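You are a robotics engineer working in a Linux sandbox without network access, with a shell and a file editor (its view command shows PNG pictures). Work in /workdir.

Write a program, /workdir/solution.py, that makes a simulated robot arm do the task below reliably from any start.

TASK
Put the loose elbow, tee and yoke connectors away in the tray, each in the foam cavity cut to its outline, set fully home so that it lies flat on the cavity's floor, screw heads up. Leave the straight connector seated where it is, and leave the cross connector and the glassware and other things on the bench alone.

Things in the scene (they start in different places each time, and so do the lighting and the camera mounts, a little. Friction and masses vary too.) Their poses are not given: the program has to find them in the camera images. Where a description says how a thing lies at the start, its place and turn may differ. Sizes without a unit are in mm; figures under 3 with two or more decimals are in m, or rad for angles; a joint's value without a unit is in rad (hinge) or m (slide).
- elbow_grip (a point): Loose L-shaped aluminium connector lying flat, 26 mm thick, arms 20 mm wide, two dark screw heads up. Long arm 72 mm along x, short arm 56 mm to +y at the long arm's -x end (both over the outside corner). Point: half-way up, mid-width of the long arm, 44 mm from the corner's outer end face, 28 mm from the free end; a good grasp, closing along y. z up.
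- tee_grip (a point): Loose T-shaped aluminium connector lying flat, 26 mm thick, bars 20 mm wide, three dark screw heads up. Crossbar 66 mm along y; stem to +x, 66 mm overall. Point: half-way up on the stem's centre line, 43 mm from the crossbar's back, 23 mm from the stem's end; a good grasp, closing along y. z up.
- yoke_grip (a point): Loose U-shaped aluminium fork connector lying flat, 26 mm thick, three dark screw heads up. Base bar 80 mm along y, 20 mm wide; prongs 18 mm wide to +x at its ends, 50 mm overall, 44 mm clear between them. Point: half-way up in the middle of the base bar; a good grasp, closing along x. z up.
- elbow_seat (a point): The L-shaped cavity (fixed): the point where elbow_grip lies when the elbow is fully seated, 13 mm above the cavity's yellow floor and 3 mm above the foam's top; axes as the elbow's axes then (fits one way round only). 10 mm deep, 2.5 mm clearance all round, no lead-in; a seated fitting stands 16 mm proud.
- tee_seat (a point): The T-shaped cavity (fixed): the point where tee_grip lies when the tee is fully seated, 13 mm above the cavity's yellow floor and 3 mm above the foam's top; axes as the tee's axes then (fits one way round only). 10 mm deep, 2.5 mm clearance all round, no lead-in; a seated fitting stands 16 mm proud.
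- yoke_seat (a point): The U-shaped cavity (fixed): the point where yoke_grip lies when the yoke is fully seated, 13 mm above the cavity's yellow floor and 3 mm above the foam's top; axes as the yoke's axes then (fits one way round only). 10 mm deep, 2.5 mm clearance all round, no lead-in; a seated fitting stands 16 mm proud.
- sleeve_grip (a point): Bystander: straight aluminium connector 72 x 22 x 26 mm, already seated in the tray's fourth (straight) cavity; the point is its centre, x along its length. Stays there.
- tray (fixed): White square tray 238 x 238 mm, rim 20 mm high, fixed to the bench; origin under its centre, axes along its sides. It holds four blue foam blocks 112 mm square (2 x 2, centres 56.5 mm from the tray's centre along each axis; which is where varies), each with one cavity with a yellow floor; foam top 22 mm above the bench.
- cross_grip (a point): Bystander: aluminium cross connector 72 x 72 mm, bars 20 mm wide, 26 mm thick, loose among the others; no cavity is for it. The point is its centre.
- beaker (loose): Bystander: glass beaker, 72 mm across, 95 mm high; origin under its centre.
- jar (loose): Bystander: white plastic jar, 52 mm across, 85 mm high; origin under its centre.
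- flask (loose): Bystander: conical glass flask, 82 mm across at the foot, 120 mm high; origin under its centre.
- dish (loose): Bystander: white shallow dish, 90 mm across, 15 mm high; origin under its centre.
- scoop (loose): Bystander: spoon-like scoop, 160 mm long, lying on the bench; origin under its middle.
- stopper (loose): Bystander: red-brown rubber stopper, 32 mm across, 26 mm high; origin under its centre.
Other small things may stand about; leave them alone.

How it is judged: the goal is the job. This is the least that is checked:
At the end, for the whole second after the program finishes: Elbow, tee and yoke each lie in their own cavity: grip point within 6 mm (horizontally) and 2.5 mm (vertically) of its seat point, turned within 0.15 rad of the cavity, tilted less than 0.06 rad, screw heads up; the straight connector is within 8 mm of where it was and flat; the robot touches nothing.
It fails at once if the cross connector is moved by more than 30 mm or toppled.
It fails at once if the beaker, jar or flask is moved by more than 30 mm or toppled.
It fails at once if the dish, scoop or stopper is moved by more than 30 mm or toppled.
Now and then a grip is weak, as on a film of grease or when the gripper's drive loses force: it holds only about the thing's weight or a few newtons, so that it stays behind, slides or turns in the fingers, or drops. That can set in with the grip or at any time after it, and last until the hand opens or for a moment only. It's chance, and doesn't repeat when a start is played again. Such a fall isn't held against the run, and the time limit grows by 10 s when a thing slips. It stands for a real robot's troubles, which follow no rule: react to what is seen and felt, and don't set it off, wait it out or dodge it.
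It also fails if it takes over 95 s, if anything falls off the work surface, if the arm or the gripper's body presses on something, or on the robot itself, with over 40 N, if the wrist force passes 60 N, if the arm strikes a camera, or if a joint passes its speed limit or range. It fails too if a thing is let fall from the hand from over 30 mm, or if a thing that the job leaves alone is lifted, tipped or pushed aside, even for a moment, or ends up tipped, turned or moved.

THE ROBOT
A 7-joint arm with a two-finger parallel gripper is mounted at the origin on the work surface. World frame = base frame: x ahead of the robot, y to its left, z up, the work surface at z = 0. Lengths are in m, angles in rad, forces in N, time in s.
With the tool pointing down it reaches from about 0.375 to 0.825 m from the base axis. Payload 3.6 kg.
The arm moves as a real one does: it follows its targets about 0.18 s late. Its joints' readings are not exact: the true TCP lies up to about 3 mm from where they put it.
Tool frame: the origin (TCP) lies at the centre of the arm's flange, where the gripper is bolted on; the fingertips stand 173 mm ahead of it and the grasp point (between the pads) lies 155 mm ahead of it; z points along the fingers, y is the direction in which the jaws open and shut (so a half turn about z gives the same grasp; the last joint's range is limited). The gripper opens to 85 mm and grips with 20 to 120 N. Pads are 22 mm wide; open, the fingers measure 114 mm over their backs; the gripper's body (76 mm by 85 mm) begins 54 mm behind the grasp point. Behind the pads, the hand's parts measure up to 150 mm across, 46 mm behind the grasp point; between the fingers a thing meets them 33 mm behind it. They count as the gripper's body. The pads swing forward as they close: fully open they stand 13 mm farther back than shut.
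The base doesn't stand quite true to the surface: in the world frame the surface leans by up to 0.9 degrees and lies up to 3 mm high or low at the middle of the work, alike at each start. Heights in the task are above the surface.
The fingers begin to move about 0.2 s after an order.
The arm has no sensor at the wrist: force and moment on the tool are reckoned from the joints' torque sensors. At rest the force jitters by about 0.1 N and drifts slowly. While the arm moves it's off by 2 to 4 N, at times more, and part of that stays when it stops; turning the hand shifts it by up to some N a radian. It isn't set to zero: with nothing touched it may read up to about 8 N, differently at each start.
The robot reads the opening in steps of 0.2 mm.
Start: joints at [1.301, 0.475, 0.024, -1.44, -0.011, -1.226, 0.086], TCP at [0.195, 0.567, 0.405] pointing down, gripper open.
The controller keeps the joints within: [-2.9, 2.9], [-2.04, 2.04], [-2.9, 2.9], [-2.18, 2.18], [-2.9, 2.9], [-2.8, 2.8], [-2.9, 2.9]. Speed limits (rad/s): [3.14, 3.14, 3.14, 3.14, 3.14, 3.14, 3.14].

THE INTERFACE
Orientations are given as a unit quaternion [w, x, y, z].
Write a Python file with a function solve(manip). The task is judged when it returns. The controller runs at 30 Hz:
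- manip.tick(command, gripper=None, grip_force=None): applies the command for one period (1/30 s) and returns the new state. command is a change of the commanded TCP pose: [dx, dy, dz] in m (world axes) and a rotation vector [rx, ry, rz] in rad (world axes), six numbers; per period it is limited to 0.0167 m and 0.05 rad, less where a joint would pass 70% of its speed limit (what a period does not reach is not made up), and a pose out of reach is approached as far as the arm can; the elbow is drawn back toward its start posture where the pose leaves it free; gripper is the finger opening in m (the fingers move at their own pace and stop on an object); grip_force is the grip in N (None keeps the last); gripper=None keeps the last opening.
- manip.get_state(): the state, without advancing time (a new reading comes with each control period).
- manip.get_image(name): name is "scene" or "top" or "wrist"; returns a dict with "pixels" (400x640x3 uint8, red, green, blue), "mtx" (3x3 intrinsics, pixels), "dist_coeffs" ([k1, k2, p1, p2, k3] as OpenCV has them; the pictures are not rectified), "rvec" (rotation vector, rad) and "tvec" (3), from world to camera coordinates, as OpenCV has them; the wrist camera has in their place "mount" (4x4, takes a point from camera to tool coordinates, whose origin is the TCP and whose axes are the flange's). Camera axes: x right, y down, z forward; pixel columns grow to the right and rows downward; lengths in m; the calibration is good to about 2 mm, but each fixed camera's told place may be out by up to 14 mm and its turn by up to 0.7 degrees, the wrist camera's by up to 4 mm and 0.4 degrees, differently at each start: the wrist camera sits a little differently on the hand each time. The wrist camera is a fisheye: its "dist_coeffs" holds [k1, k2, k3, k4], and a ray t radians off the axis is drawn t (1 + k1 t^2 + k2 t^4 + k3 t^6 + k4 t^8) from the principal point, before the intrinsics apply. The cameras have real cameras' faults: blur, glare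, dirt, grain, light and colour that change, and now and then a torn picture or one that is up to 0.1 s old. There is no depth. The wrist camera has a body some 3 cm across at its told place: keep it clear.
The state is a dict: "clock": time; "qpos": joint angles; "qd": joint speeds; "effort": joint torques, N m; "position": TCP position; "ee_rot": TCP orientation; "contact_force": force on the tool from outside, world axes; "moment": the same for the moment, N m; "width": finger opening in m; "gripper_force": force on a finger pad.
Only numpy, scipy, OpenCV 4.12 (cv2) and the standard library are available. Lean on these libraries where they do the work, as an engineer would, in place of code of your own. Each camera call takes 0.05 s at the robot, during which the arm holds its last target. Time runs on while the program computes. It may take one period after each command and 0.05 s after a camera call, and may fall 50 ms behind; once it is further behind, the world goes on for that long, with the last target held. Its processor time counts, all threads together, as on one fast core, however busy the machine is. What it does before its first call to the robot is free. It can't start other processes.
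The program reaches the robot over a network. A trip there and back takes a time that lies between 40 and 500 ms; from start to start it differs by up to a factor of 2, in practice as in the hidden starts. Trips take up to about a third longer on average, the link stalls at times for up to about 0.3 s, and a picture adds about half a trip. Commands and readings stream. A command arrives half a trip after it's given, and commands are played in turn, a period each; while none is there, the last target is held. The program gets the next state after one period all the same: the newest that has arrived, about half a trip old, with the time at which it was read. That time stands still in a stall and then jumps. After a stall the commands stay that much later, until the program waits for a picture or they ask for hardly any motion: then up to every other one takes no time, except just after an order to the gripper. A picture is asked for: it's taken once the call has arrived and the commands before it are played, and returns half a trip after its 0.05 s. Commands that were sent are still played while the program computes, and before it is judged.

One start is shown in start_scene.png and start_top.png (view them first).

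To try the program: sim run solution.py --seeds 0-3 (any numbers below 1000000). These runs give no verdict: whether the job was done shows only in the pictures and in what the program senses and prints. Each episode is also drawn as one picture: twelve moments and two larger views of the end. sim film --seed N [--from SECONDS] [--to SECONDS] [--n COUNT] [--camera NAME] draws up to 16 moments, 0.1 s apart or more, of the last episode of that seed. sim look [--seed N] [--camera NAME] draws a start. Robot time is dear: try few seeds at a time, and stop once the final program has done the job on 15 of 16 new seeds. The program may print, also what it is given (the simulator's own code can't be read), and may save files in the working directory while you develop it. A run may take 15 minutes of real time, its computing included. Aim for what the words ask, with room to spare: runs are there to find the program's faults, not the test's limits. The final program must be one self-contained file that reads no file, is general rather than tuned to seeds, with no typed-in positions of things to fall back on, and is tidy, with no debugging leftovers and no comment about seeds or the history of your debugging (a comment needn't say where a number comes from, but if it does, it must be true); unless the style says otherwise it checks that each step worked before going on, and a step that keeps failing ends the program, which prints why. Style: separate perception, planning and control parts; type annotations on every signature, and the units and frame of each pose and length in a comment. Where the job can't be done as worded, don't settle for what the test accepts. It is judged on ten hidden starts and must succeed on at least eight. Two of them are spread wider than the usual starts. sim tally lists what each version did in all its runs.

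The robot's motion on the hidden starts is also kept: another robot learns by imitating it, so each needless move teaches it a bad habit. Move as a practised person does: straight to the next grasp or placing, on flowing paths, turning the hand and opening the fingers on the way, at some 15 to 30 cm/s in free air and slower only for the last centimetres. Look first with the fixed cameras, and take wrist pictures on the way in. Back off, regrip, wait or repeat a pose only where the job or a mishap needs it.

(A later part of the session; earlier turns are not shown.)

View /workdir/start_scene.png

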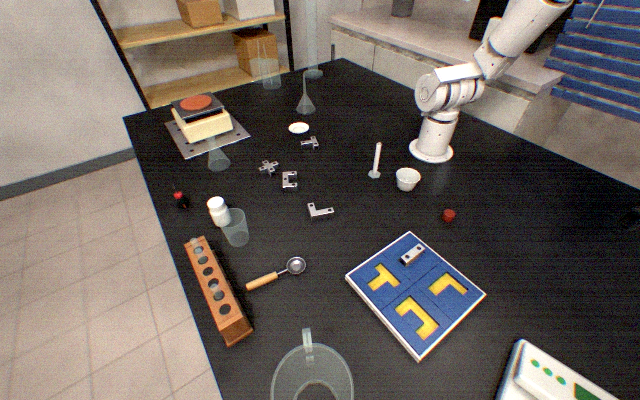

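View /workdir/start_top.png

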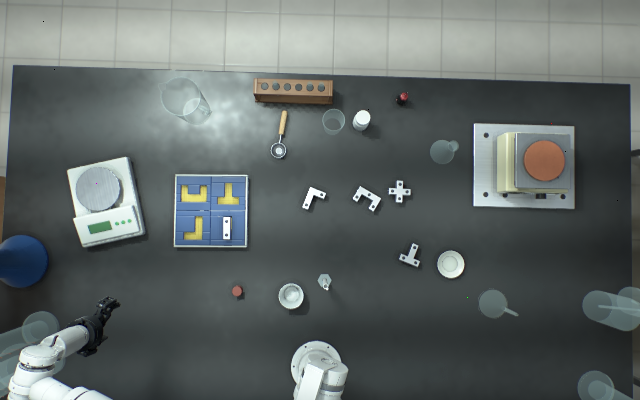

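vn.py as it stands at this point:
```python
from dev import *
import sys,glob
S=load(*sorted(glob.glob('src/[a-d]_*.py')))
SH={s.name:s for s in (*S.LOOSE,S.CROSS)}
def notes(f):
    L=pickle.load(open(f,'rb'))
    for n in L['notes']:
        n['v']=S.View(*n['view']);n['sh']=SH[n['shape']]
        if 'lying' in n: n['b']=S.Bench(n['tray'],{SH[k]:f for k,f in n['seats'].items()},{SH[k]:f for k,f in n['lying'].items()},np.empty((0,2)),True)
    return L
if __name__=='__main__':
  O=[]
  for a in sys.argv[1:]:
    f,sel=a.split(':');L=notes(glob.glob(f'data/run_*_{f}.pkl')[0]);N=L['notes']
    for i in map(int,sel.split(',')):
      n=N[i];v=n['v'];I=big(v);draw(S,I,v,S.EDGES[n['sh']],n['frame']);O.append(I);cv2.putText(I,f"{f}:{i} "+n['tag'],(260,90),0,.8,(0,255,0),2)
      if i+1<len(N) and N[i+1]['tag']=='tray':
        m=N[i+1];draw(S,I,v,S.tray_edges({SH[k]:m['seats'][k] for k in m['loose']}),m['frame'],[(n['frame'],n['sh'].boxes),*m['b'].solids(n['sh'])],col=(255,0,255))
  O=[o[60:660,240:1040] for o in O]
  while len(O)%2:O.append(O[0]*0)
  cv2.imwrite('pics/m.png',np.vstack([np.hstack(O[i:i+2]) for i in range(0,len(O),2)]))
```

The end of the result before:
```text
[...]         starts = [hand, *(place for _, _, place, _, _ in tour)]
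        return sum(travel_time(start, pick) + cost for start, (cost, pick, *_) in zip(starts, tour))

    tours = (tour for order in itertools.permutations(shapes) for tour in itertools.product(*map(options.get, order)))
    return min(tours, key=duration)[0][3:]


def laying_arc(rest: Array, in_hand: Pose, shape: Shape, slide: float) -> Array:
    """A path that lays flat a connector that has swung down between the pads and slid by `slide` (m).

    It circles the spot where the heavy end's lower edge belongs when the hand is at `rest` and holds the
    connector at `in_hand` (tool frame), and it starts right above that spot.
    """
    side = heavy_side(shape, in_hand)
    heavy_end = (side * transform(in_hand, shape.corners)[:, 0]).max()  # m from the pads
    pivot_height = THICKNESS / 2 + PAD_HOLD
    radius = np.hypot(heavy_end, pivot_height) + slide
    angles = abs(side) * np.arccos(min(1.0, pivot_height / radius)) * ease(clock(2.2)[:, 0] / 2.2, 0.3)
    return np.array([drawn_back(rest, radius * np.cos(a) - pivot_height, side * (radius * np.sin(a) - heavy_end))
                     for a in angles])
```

```bash
cd /workdir && ls -t data | head -40; ls pics | grep film; sim film --help; sim tally --help
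```

```bash
cd /workdir && OMP_NUM_THREADS=1 python3 vn.py 25:1,3,5,6 24:1,3
```

```text
run_5729_25.pkl
run_8324_24.pkl
run_25707_23.pkl
run_24706_22.pkl
run_12272_21.pkl
run_24706_20.pkl
run_27641_19.pkl
run_40447_18.pkl
run_6867_17.pkl
run_28033_16.pkl
run_37185_15.pkl
run_8822_14.pkl
run_22164_13.pkl
run_60490_12.pkl
run_33953_11.pkl
run_35386_10.pkl
run_28234_9.pkl
run_4144_8.pkl
run_26804_7.pkl
run_7262_6.pkl
run_30595_5.pkl
run_17340_4.pkl
B.pkl
run_48857_2.pkl
p1.pkl
p0_0.pkl
film_13_11.png
film_13_12.png
film_13_16.png
film_13_18.png
film_13_6.png
film_13_68.png
film_16_20.png
film_16_21.png
film_16_22.png
film_18_23.png
film_18_24.png
film_20_25.png
film_20_26.png
film_22_25.png
film_22_27.png
film_2_1.png
film_30_1000.png
film_30_1001.png
film_30_1002.png
film_30_1003.png
film_30_1004.png
film_30_1005.png
film_30_1006.png
film_30_1007.png
film_33_1004.png
film_33_1006.png
film_33_1007.png
film_3_1.png
film_7_2.png
film_7_3.png
film_7_4.png
film_7_5.png
usage: sim film [-h] [--seed SEED] [--from START] [--to STOP] [--n N]
                [--camera CAMERA]

options:
  -h, --help       show this help message and exit
  --seed SEED
  --from START
  --to STOP
  --n N
  --camera CAMERA
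usage: sim tally [-h] [program]

positional arguments:
  program

options:
  -h, --help  show this help message and exit
```

View /workdir/pics/film_13_68.png

View /workdir/pics/m.png

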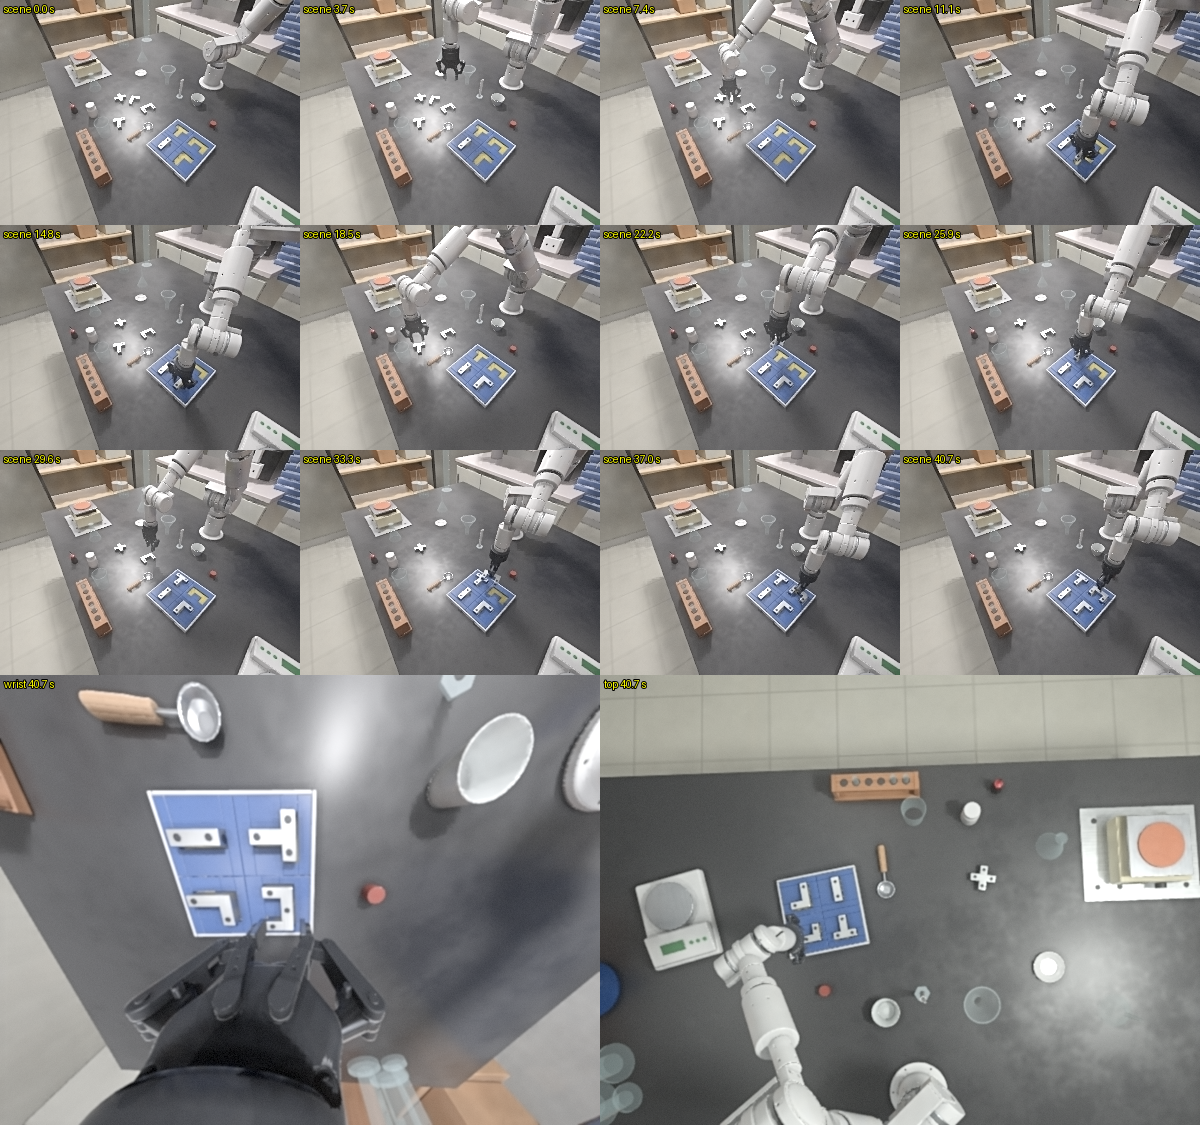

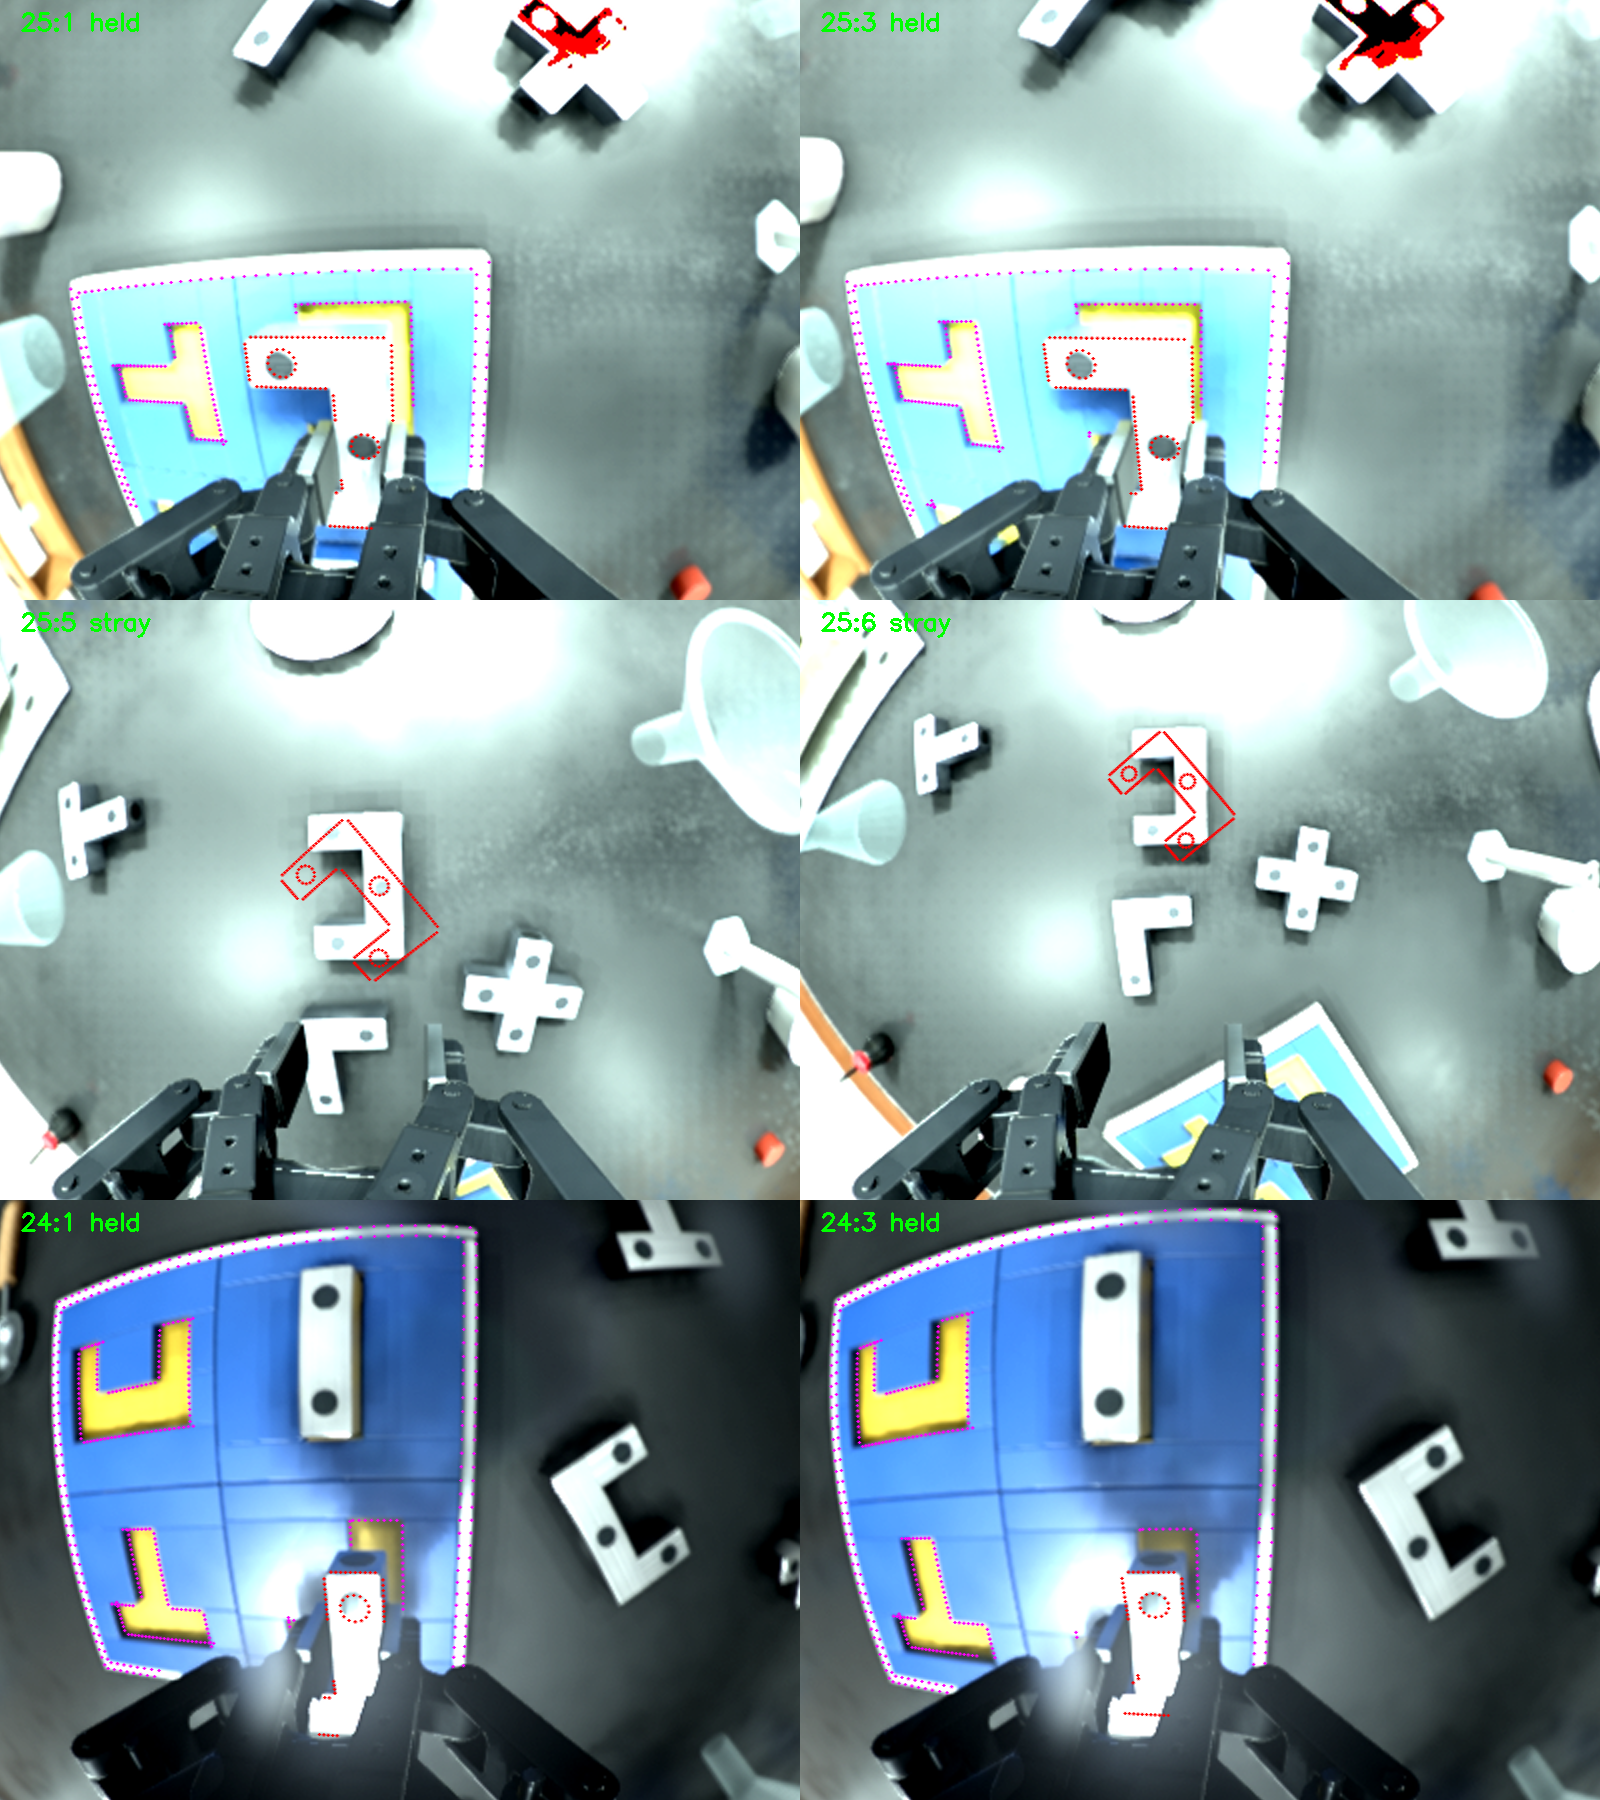

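```bash
cd /workdir && for s in 68 6 11 12 16 18; do sim film --seed $s --camera top --n 2; done; ls -lt pics | head
```

```text
picture: /workdir/pics/part_5_68.png
picture: /workdir/pics/part_6_6.png
picture: /workdir/pics/part_7_11.png
picture: /workdir/pics/part_8_12.png
picture: /workdir/pics/part_9_16.png
picture: /workdir/pics/part_10_18.png
total 77232
-rw-r--r-- 1 agent agent  650099 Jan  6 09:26 part_10_18.png
-rw-r--r-- 1 agent agent  640097 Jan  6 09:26 part_9_16.png
-rw-r--r-- 1 agent agent  616929 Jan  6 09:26 part_8_12.png
-rw-r--r-- 1 agent agent  537314 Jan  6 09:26 part_7_11.png
-rw-r--r-- 1 agent agent  641660 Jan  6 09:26 part_6_6.png
-rw-r--r-- 1 agent agent  614320 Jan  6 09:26 part_5_68.png
-rw-r--r-- 1 agent agent 3087659 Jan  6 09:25 m.png
-rw-r--r-- 1 agent agent 1905971 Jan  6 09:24 film_33_1007.png
-rw-r--r-- 1 agent agent 1876160 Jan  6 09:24 film_33_1006.png
```

```bash
cd /workdir && python3 -c "
import cv2,numpy as np,glob
O=[]
for f in ['5_68','6_6','7_11','8_12','9_16','10_18']:
    I=cv2.imread(f'pics/part_{f}.png');print(I.shape)
    g=cv2.cvtColor(I,cv2.COLOR_BGR2GRAY)
    h,w=g.shape
    a,b=(g[:,:w//2],g[:,w//2:]) if w>1.7*h else (g[:h//2],g[h//2:])
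    o=np.dstack([a,a,b]);o=cv2.convertScaleAbs(o,alpha=1.4);cv2.putText(o,f,(200,30),0,1,(0,255,0),2);O.append(o)
cv2.imwrite('pics/m.png',np.vstack([np.hstack(O[i:i+2]) for i in range(0,6,2)]))"
```

View /workdir/pics/m.png

```text
(450, 1200, 3)
(450, 1200, 3)
(450, 1200, 3)
(450, 1200, 3)
(450, 1200, 3)
(450, 1200, 3)
```

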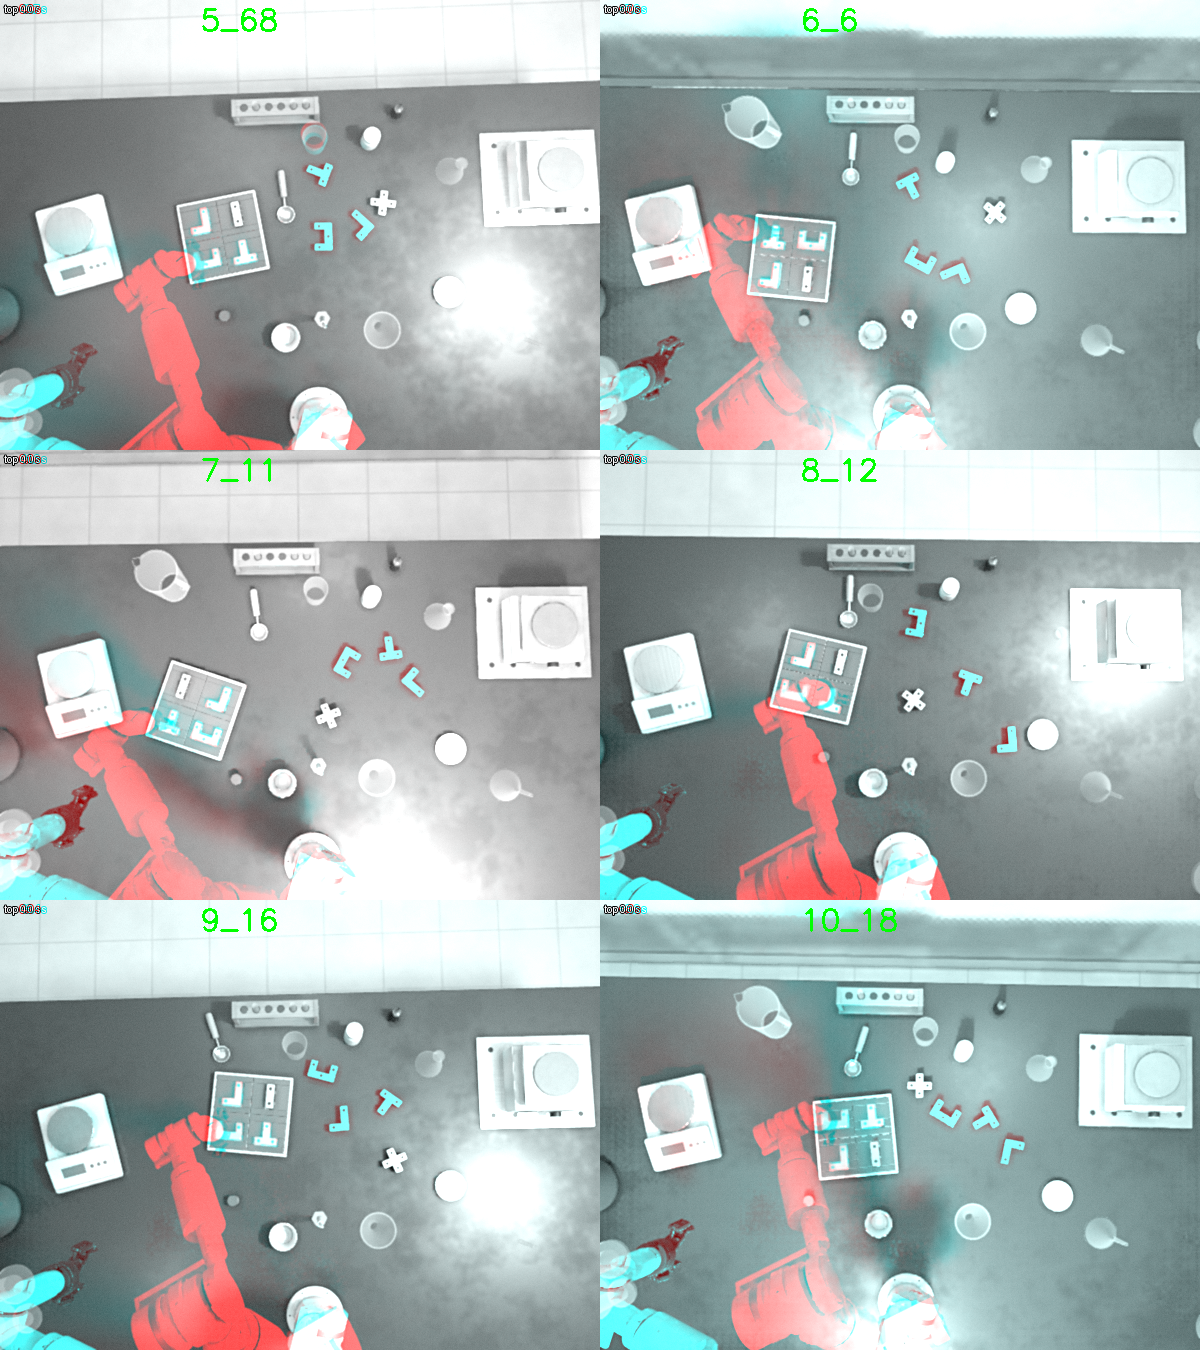

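```bash
cd /workdir && sim film --seed 68 --camera wrist --from 17.5 --to 21.5 --n 12; sim film --seed 68 --camera scene --from 18.2 --to 20.6 --n 4; cat dev.py; ls *.py
```

```text
picture: /workdir/pics/part_11_68.png
picture: /workdir/pics/part_12_68.png
import pickle,cv2,numpy as np,time
from scipy.spatial.transform import Rotation as Ro
np.set_printoptions(suppress=True,linewidth=200,precision=2)
import sys,types
def load(*fs):
    m=types.ModuleType('S');sys.modules['S']=m
    exec(''.join(open(f).read() for f in fs),m.__dict__);return m
def wview(S,im,s):
    T=np.eye(4);T[:3,:3]=Ro.from_quat(s['ee_rot'],scalar_first=True).as_matrix();T[:3,3]=s['position']
    return S.View(im['pixels'],im['mtx'],im['dist_coeffs'],T@im['mount'],T,s['width'])
def fview(S,im):
    T=np.eye(4);T[:3,:3]=cv2.Rodrigues(im['rvec'])[0];T[:3,3]=im['tvec']
    return S.View(im['pixels'],im['mtx'],im['dist_coeffs'],np.linalg.inv(T))
def show(f): return f"{f.frame[:3,3]*1000} rv {np.round(Ro.from_matrix(f.frame[:3,:3]).as_euler('ZYX')[::-1]*1000)} sup {f.support:.2f} spr {f.spread*1000:.2f}"
def draw(S,img,v,model,frame,solids=(),k=2,col=(0,0,255)):
    e=model.visible(v,frame,[*solids,*v.hand])
    if len(e):
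      for u in v.project(S.transform(frame,e.points)): cv2.circle(img,tuple(int(round(((c+.5)*k-.5)*16)) for c in u),16,col,-1,cv2.LINE_AA,4)
def big(v,k=2): return cv2.resize(v.pixels[...,::-1],None,fx=k,fy=k,interpolation=cv2.INTER_CUBIC)
dev.py
fault.py
harness.py
inject.py
plot.py
probe0.py
probe1.py
solution.py
t0.py
t1.py
t10.py
t11.py
t12.py
t13.py
t14.py
t15.py
t16.py
t17.py
t2.py
t3.py
t4.py
t5.py
t6.py
t7.py
t8.py
t9.py
trial.py
vn.py
```

View /workdir/pics/part_11_68.png

View /workdir/pics/part_12_68.png

```bash
cd /workdir && for f in t9 t10 t11 t14 t15 t17; do echo "## $f"; cat $f.py; done; ls looks | head -5; ls data | wc -l
```

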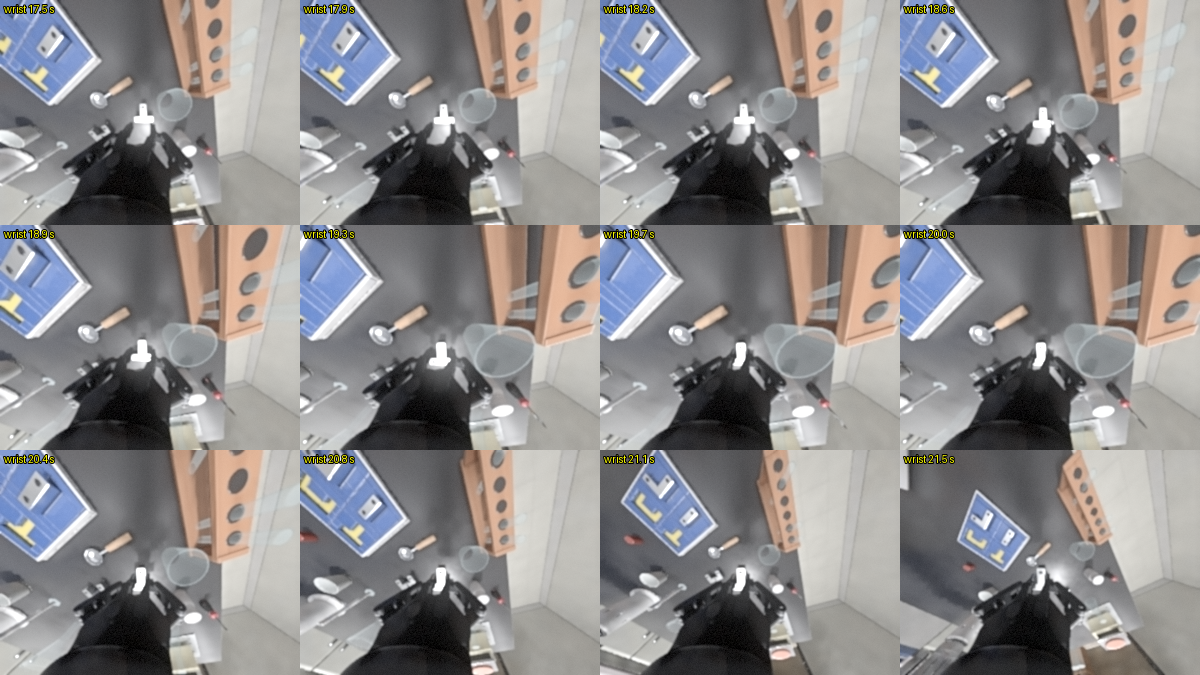

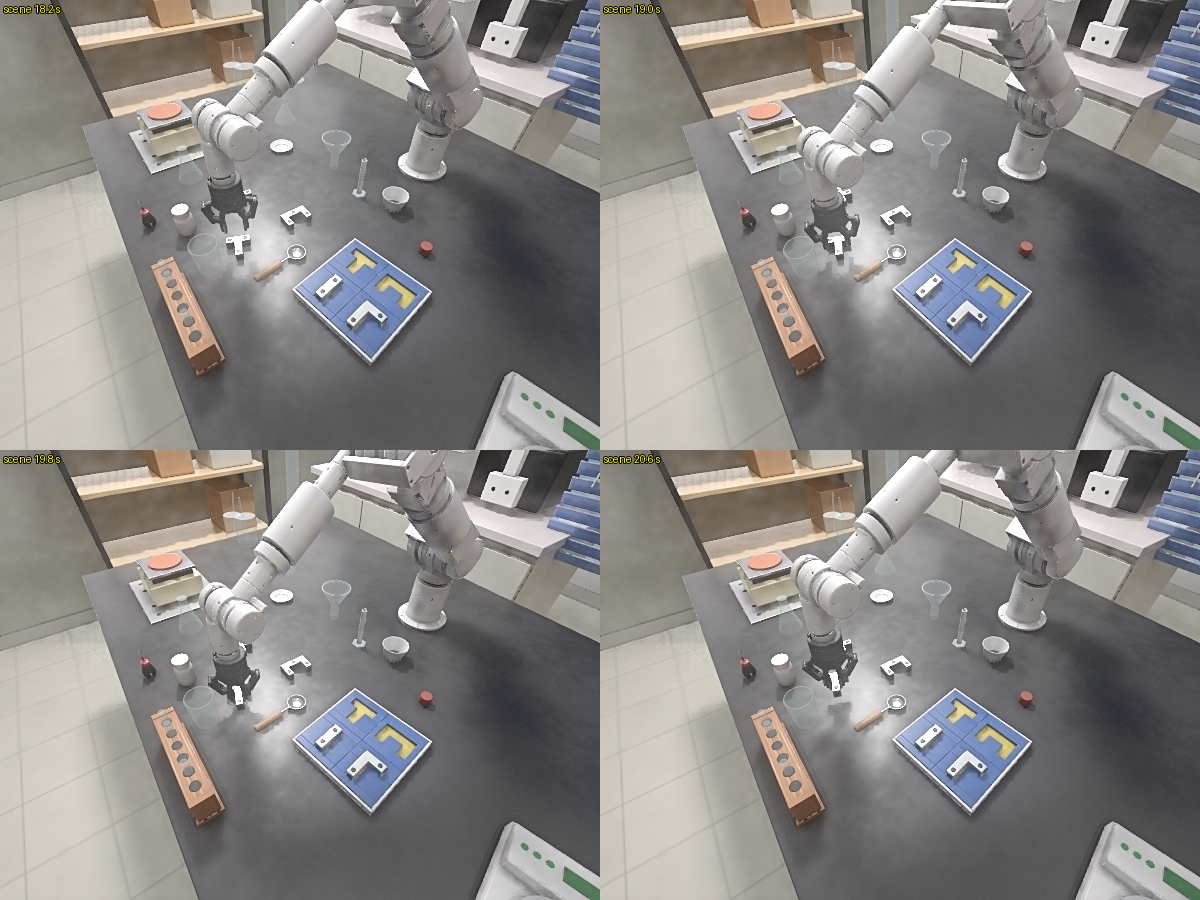

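```text
## t9
from vn import *
L=notes(glob.glob('data/run_*_7.pkl')[0]);N=L['notes']
for i,n in enumerate(N):
  if n['tag']=='held':
    f=S.fit_edges(n['v'],S.EDGES[n['sh']],n['frame'],(.01,.01,.01,.2,.2,.1));f=S.fit_edges(n['v'],S.EDGES[n['sh']],f.frame,(.01,.01,.01,.2,.2,.1));d=np.linalg.inv(n['ref'])@f.frame
    print(i,n['shape'],d[:3,3]*1000,Ro.from_matrix(d[:3,:3]).as_rotvec()*1000,f.support,n['v'].opening)
k=N[8]['tick'];T=L['ticks']
for t in T[k+30:k+80:2]: s=t[2];print(round(s['clock'],2),s['position']*1000,s['contact_force'].round(1),round(s['width'],4),round(s['gripper_force']))
O=[]
for n in (N[9],N[-3],notes(glob.glob('data/run_*_4.pkl')[0])['notes'][6]):
    v=n['v'];I=big(v,4)
    if n['tag']=='held': draw(S,I,v,S.EDGES[n['sh']],n['frame'],k=4);O.append(I[680:1230,950:1600])
    else: draw(S,I,v,S.tray_edges({SH[k]:n['seats'][k] for k in n['loose']}),n['frame'],k=4);O.append(I[560:1110,600:1900])
cv2.imwrite('pics/m.png',np.vstack([np.hstack(O[:2]),O[2]]))
## t10
from vn import *
L=notes(glob.glob('data/run_*_7.pkl')[0]);T=L['ticks'];pw=None
for t in T:
    s=t[2];w=(round(s['width'],4),round(s['gripper_force']/5))
    if w!=pw and .017<s['width']<.02: print(round(s['clock'],2),w,round(s['position'][2]*1000),end=' | ')
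    pw=w
print()
# residual statistics by edge class
import collections
R=collections.defaultdict(list)
for f in sorted(glob.glob('data/run_*_[4-7].pkl')):
  L=notes(f);k=0
  for i,n in enumerate(L['notes']):
    if n['tag']!='tray' or k>2 or L['notes'][i-1]['tag']!='held':continue
    k+=1;v=n['v'];b=n['b'];sol=[(L['notes'][i-1]['frame'],n['sh'].boxes),*b.solids(n['sh'])]
    m=S.tray_edges({s:b.seats[s] for s in b.to_do});fr=n['frame']
    for it in range(3): ft=S.fit_edges(v,m,fr,(.02,.02,.01,.03,.03,.05),None,sol);fr=ft.frame
    e=m.visible(v,fr,[*sol,*v.hand]);sh,ok=S.find_steps(v,e,fr,.004)
    eye=S.transform(np.linalg.inv(fr),v.eye);t=((eye-e.points)*e.normals).sum(1)/eye[2]
    for g in range(3):
        for lo,hi in((-9,-.6),(-.6,-.3),(-.3,0),(0,.3),(.3,.6),(.6,9)):
            q=ok&(e.group==g)&(t>lo)&(t<=hi)
            if q.sum()>4:R[g,lo].append(np.median(sh[q])*1000)
    touch=[p for p in L['press'] if p[0]>n['tick']][0][2]
    seat=(fr@b.seats[n['sh']])[:3,3]-(n['frame']@b.seats[n['sh']])[:3,3]
    print(f[-5],n['shape'],'normal',n['frame'][:2,2]*1000,'->',fr[:2,2]*1000,'seat move',seat*1000,'touch',round(touch*1000,1),'->',round((touch-seat[2])*1000,1),round(ft.support,2),'yaw',round(S.yaw_of(v.tool),1))
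for k in sorted(R):print(k,len(R[k]),np.round(np.median(R[k]),2),np.round(np.std(R[k]),2))
## t11
from vn import *
O=[]
mode=sys.argv[1]
def ch(v):
    r,g,b=cv2.split(cv2.GaussianBlur(v.pixels.astype(np.float32)/255,(0,0),.7));w=(r+g)/2
    v.__dict__['channels']=({'g':g,'m':np.minimum(w,b)}[mode],0.5*(w-b)/(w+b+.15))
for f,idx in(('4',(2,6,10)),('5',(2,10)),('6',(2,6,10)),('7',(6,))):
  L=notes(glob.glob(f'data/run_*_{f}.pkl')[0])
  for i in idx:
    n=L['notes'][i];v=n['v'];b=n['b'];sol=[(L['notes'][i-1]['frame'],n['sh'].boxes),*b.solids(n['sh'])];ch(v)
    m=S.tray_edges({s:b.seats[s] for s in b.to_do});fr=n['frame']
    for it in range(3): ft=S.fit_edges(v,m,fr,(.02,.02,.01,.03,.03,.05),None,sol);fr=ft.frame
    e=m.visible(v,fr,[*sol,*v.hand]);sh,ok=S.find_steps(v,e,fr,.004);I=big(v,2)
    a=v.project(S.transform(fr,e.points));c=v.project(S.transform(fr,e.points+sh[:,None]*e.normals))
    for p,q,o in zip(a,c,ok):
        if o: cv2.line(I,tuple((p*2).astype(int).tolist()),tuple(((p+8*(q-p))*2).astype(int).tolist()),(0,0,255),1,cv2.LINE_AA)
    c=a.mean(0)*2;x=int(np.clip(c[0]-320,0,640));y=int(np.clip(c[1]-280,0,240));O.append(I[y:y+560,x:x+640]);print(f,i,fr[:2,2]*1000,ft.support)
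cv2.imwrite('pics/m.png',np.vstack([np.hstack(O[i:i+3]) for i in range(0,9,3)]))
## t14
from dev import *
import glob
A=[]
for f in glob.glob('data/run_*.pkl'):
    for j,i in enumerate(pickle.load(open(f,'rb'))['images']): A.append((f[-7:]+str(j),i[1]['pixels']))
for f in glob.glob('looks/*.png'): A.append((f,cv2.imread(f)[...,::-1]))
R=[]
for n,p in A:
    g=cv2.blur(p[...,1].astype(np.float32),(5,1));gx=np.diff(g,axis=1);d=np.abs(np.diff(gx,axis=0)).mean(1)
    r=d[3:-3]/np.maximum(d[1:-5],d[5:-1]);k=r.argmax();R.append((r[k],k+3,n,p))
R.sort(key=lambda r:-r[0]);print(len(R),[(round(float(r[0]),2),int(r[1]),r[2]) for r in R[:8]])
cv2.imwrite('pics/m.png',np.vstack([np.hstack([r[3][...,::-1] for r in R[i:i+2]]) for i in (0,2)]))
## t15
from vn import *
d=pickle.load(open('data/p0_0.pkl','rb'));B={b[0]:b for b in pickle.load(open('data/B.pkl','rb'))}
for sd in range(10,50):
    im=dict(d['scene']);im['pixels']=cv2.imread(f'looks/scene_{sd}.png')[...,::-1].copy()
    v=fview(S,im);tray,seats,sc=S.find_tray(v);c=S.find_connectors(v,tray);_,t0,s0,c0,_=B[sd]
    same=all(np.allclose(seats[s],s0[s.name],atol=.01) for s in seats)
    print(sd,round(sc,2),same,[(round(m.score,2),int(np.linalg.norm((np.linalg.inv(tray)@m.frame-np.linalg.inv(t0)@c0[s.name])[:2,3])*1000),round(S.wrap(S.yaw_of(m.frame)-S.yaw_of(c0[s.name])),1)) for s,m in list(c.items())[:3]])
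## t17
from vn import *
d=pickle.load(open('data/p0_0.pkl','rb'))
I=cv2.resize(d['scene']['pixels'][...,::-1],None,fx=2,fy=2,interpolation=cv2.INTER_CUBIC);v=fview(S,d['scene'])
R=[];C=[];O=[]
for sd,tray,seats,c,cl in pickle.load(open('data/B.pkl','rb')):
    b=S.Bench(tray,{SH[k]:f for k,f in seats.items()},{SH[k]:f for k,f in c.items()},cl);h=np.array([.195,.567,.23,1.24,0,0])
    while b.to_do:
        s,g=S.next_job(h,b,b.to_do);rank=[i for i,x in enumerate(S.grips(s)) if np.allclose(x,g)][0]
        if rank>1: print('alt',sd,s.name,rank,S.finger_room(S.hand_for(b.lying[s],S.grips(s)[0]),b,s))
        for f in (b.lying[s],b.seat(s)):
            h=S.hand_for(f,g);l=(cl-h[:2])@S.pose([0,0,0],h[3])[:2,:2]
            R.append((abs(l[abs(l[:,0])<.025,1]).min(initial=1),sd,s.name,h));C.append((np.linalg.norm(l-[.081,-.022],axis=1).min(),sd,s.name,h))
        del b.lying[s]
vt=fview(S,d['top'])
for A in (R,C):
  A.sort(key=lambda r:r[0]);print([(int(r[0]*1000),r[1],r[2]) for r in A[:10]])
  for r in A[:10]:
    J=cv2.imread(f'looks/top_{r[1]}.png');T=S.pose([*r[3][:2],.03],r[3][3])
    P=vt.project(S.transform(T,np.array([[-.02,-.066,0],[.02,-.066,0],[.02,.066,0],[-.02,.066,0],[.081,-.022,0]])))
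    cv2.polylines(J,[P[:4].astype(np.int32)],True,(0,0,255));cv2.circle(J,P[4].astype(int).tolist(),5,(0,255,0));O.append(J[80:320,140:480])
cv2.imwrite('pics/m0.png',np.vstack([np.hstack(O[i:i+5]) for i in range(0,20,5)]))
cv2.imwrite('pics/m.png',I)
scene_10.png
scene_11.png
scene_12.png
scene_13.png
scene_14.png
26
```

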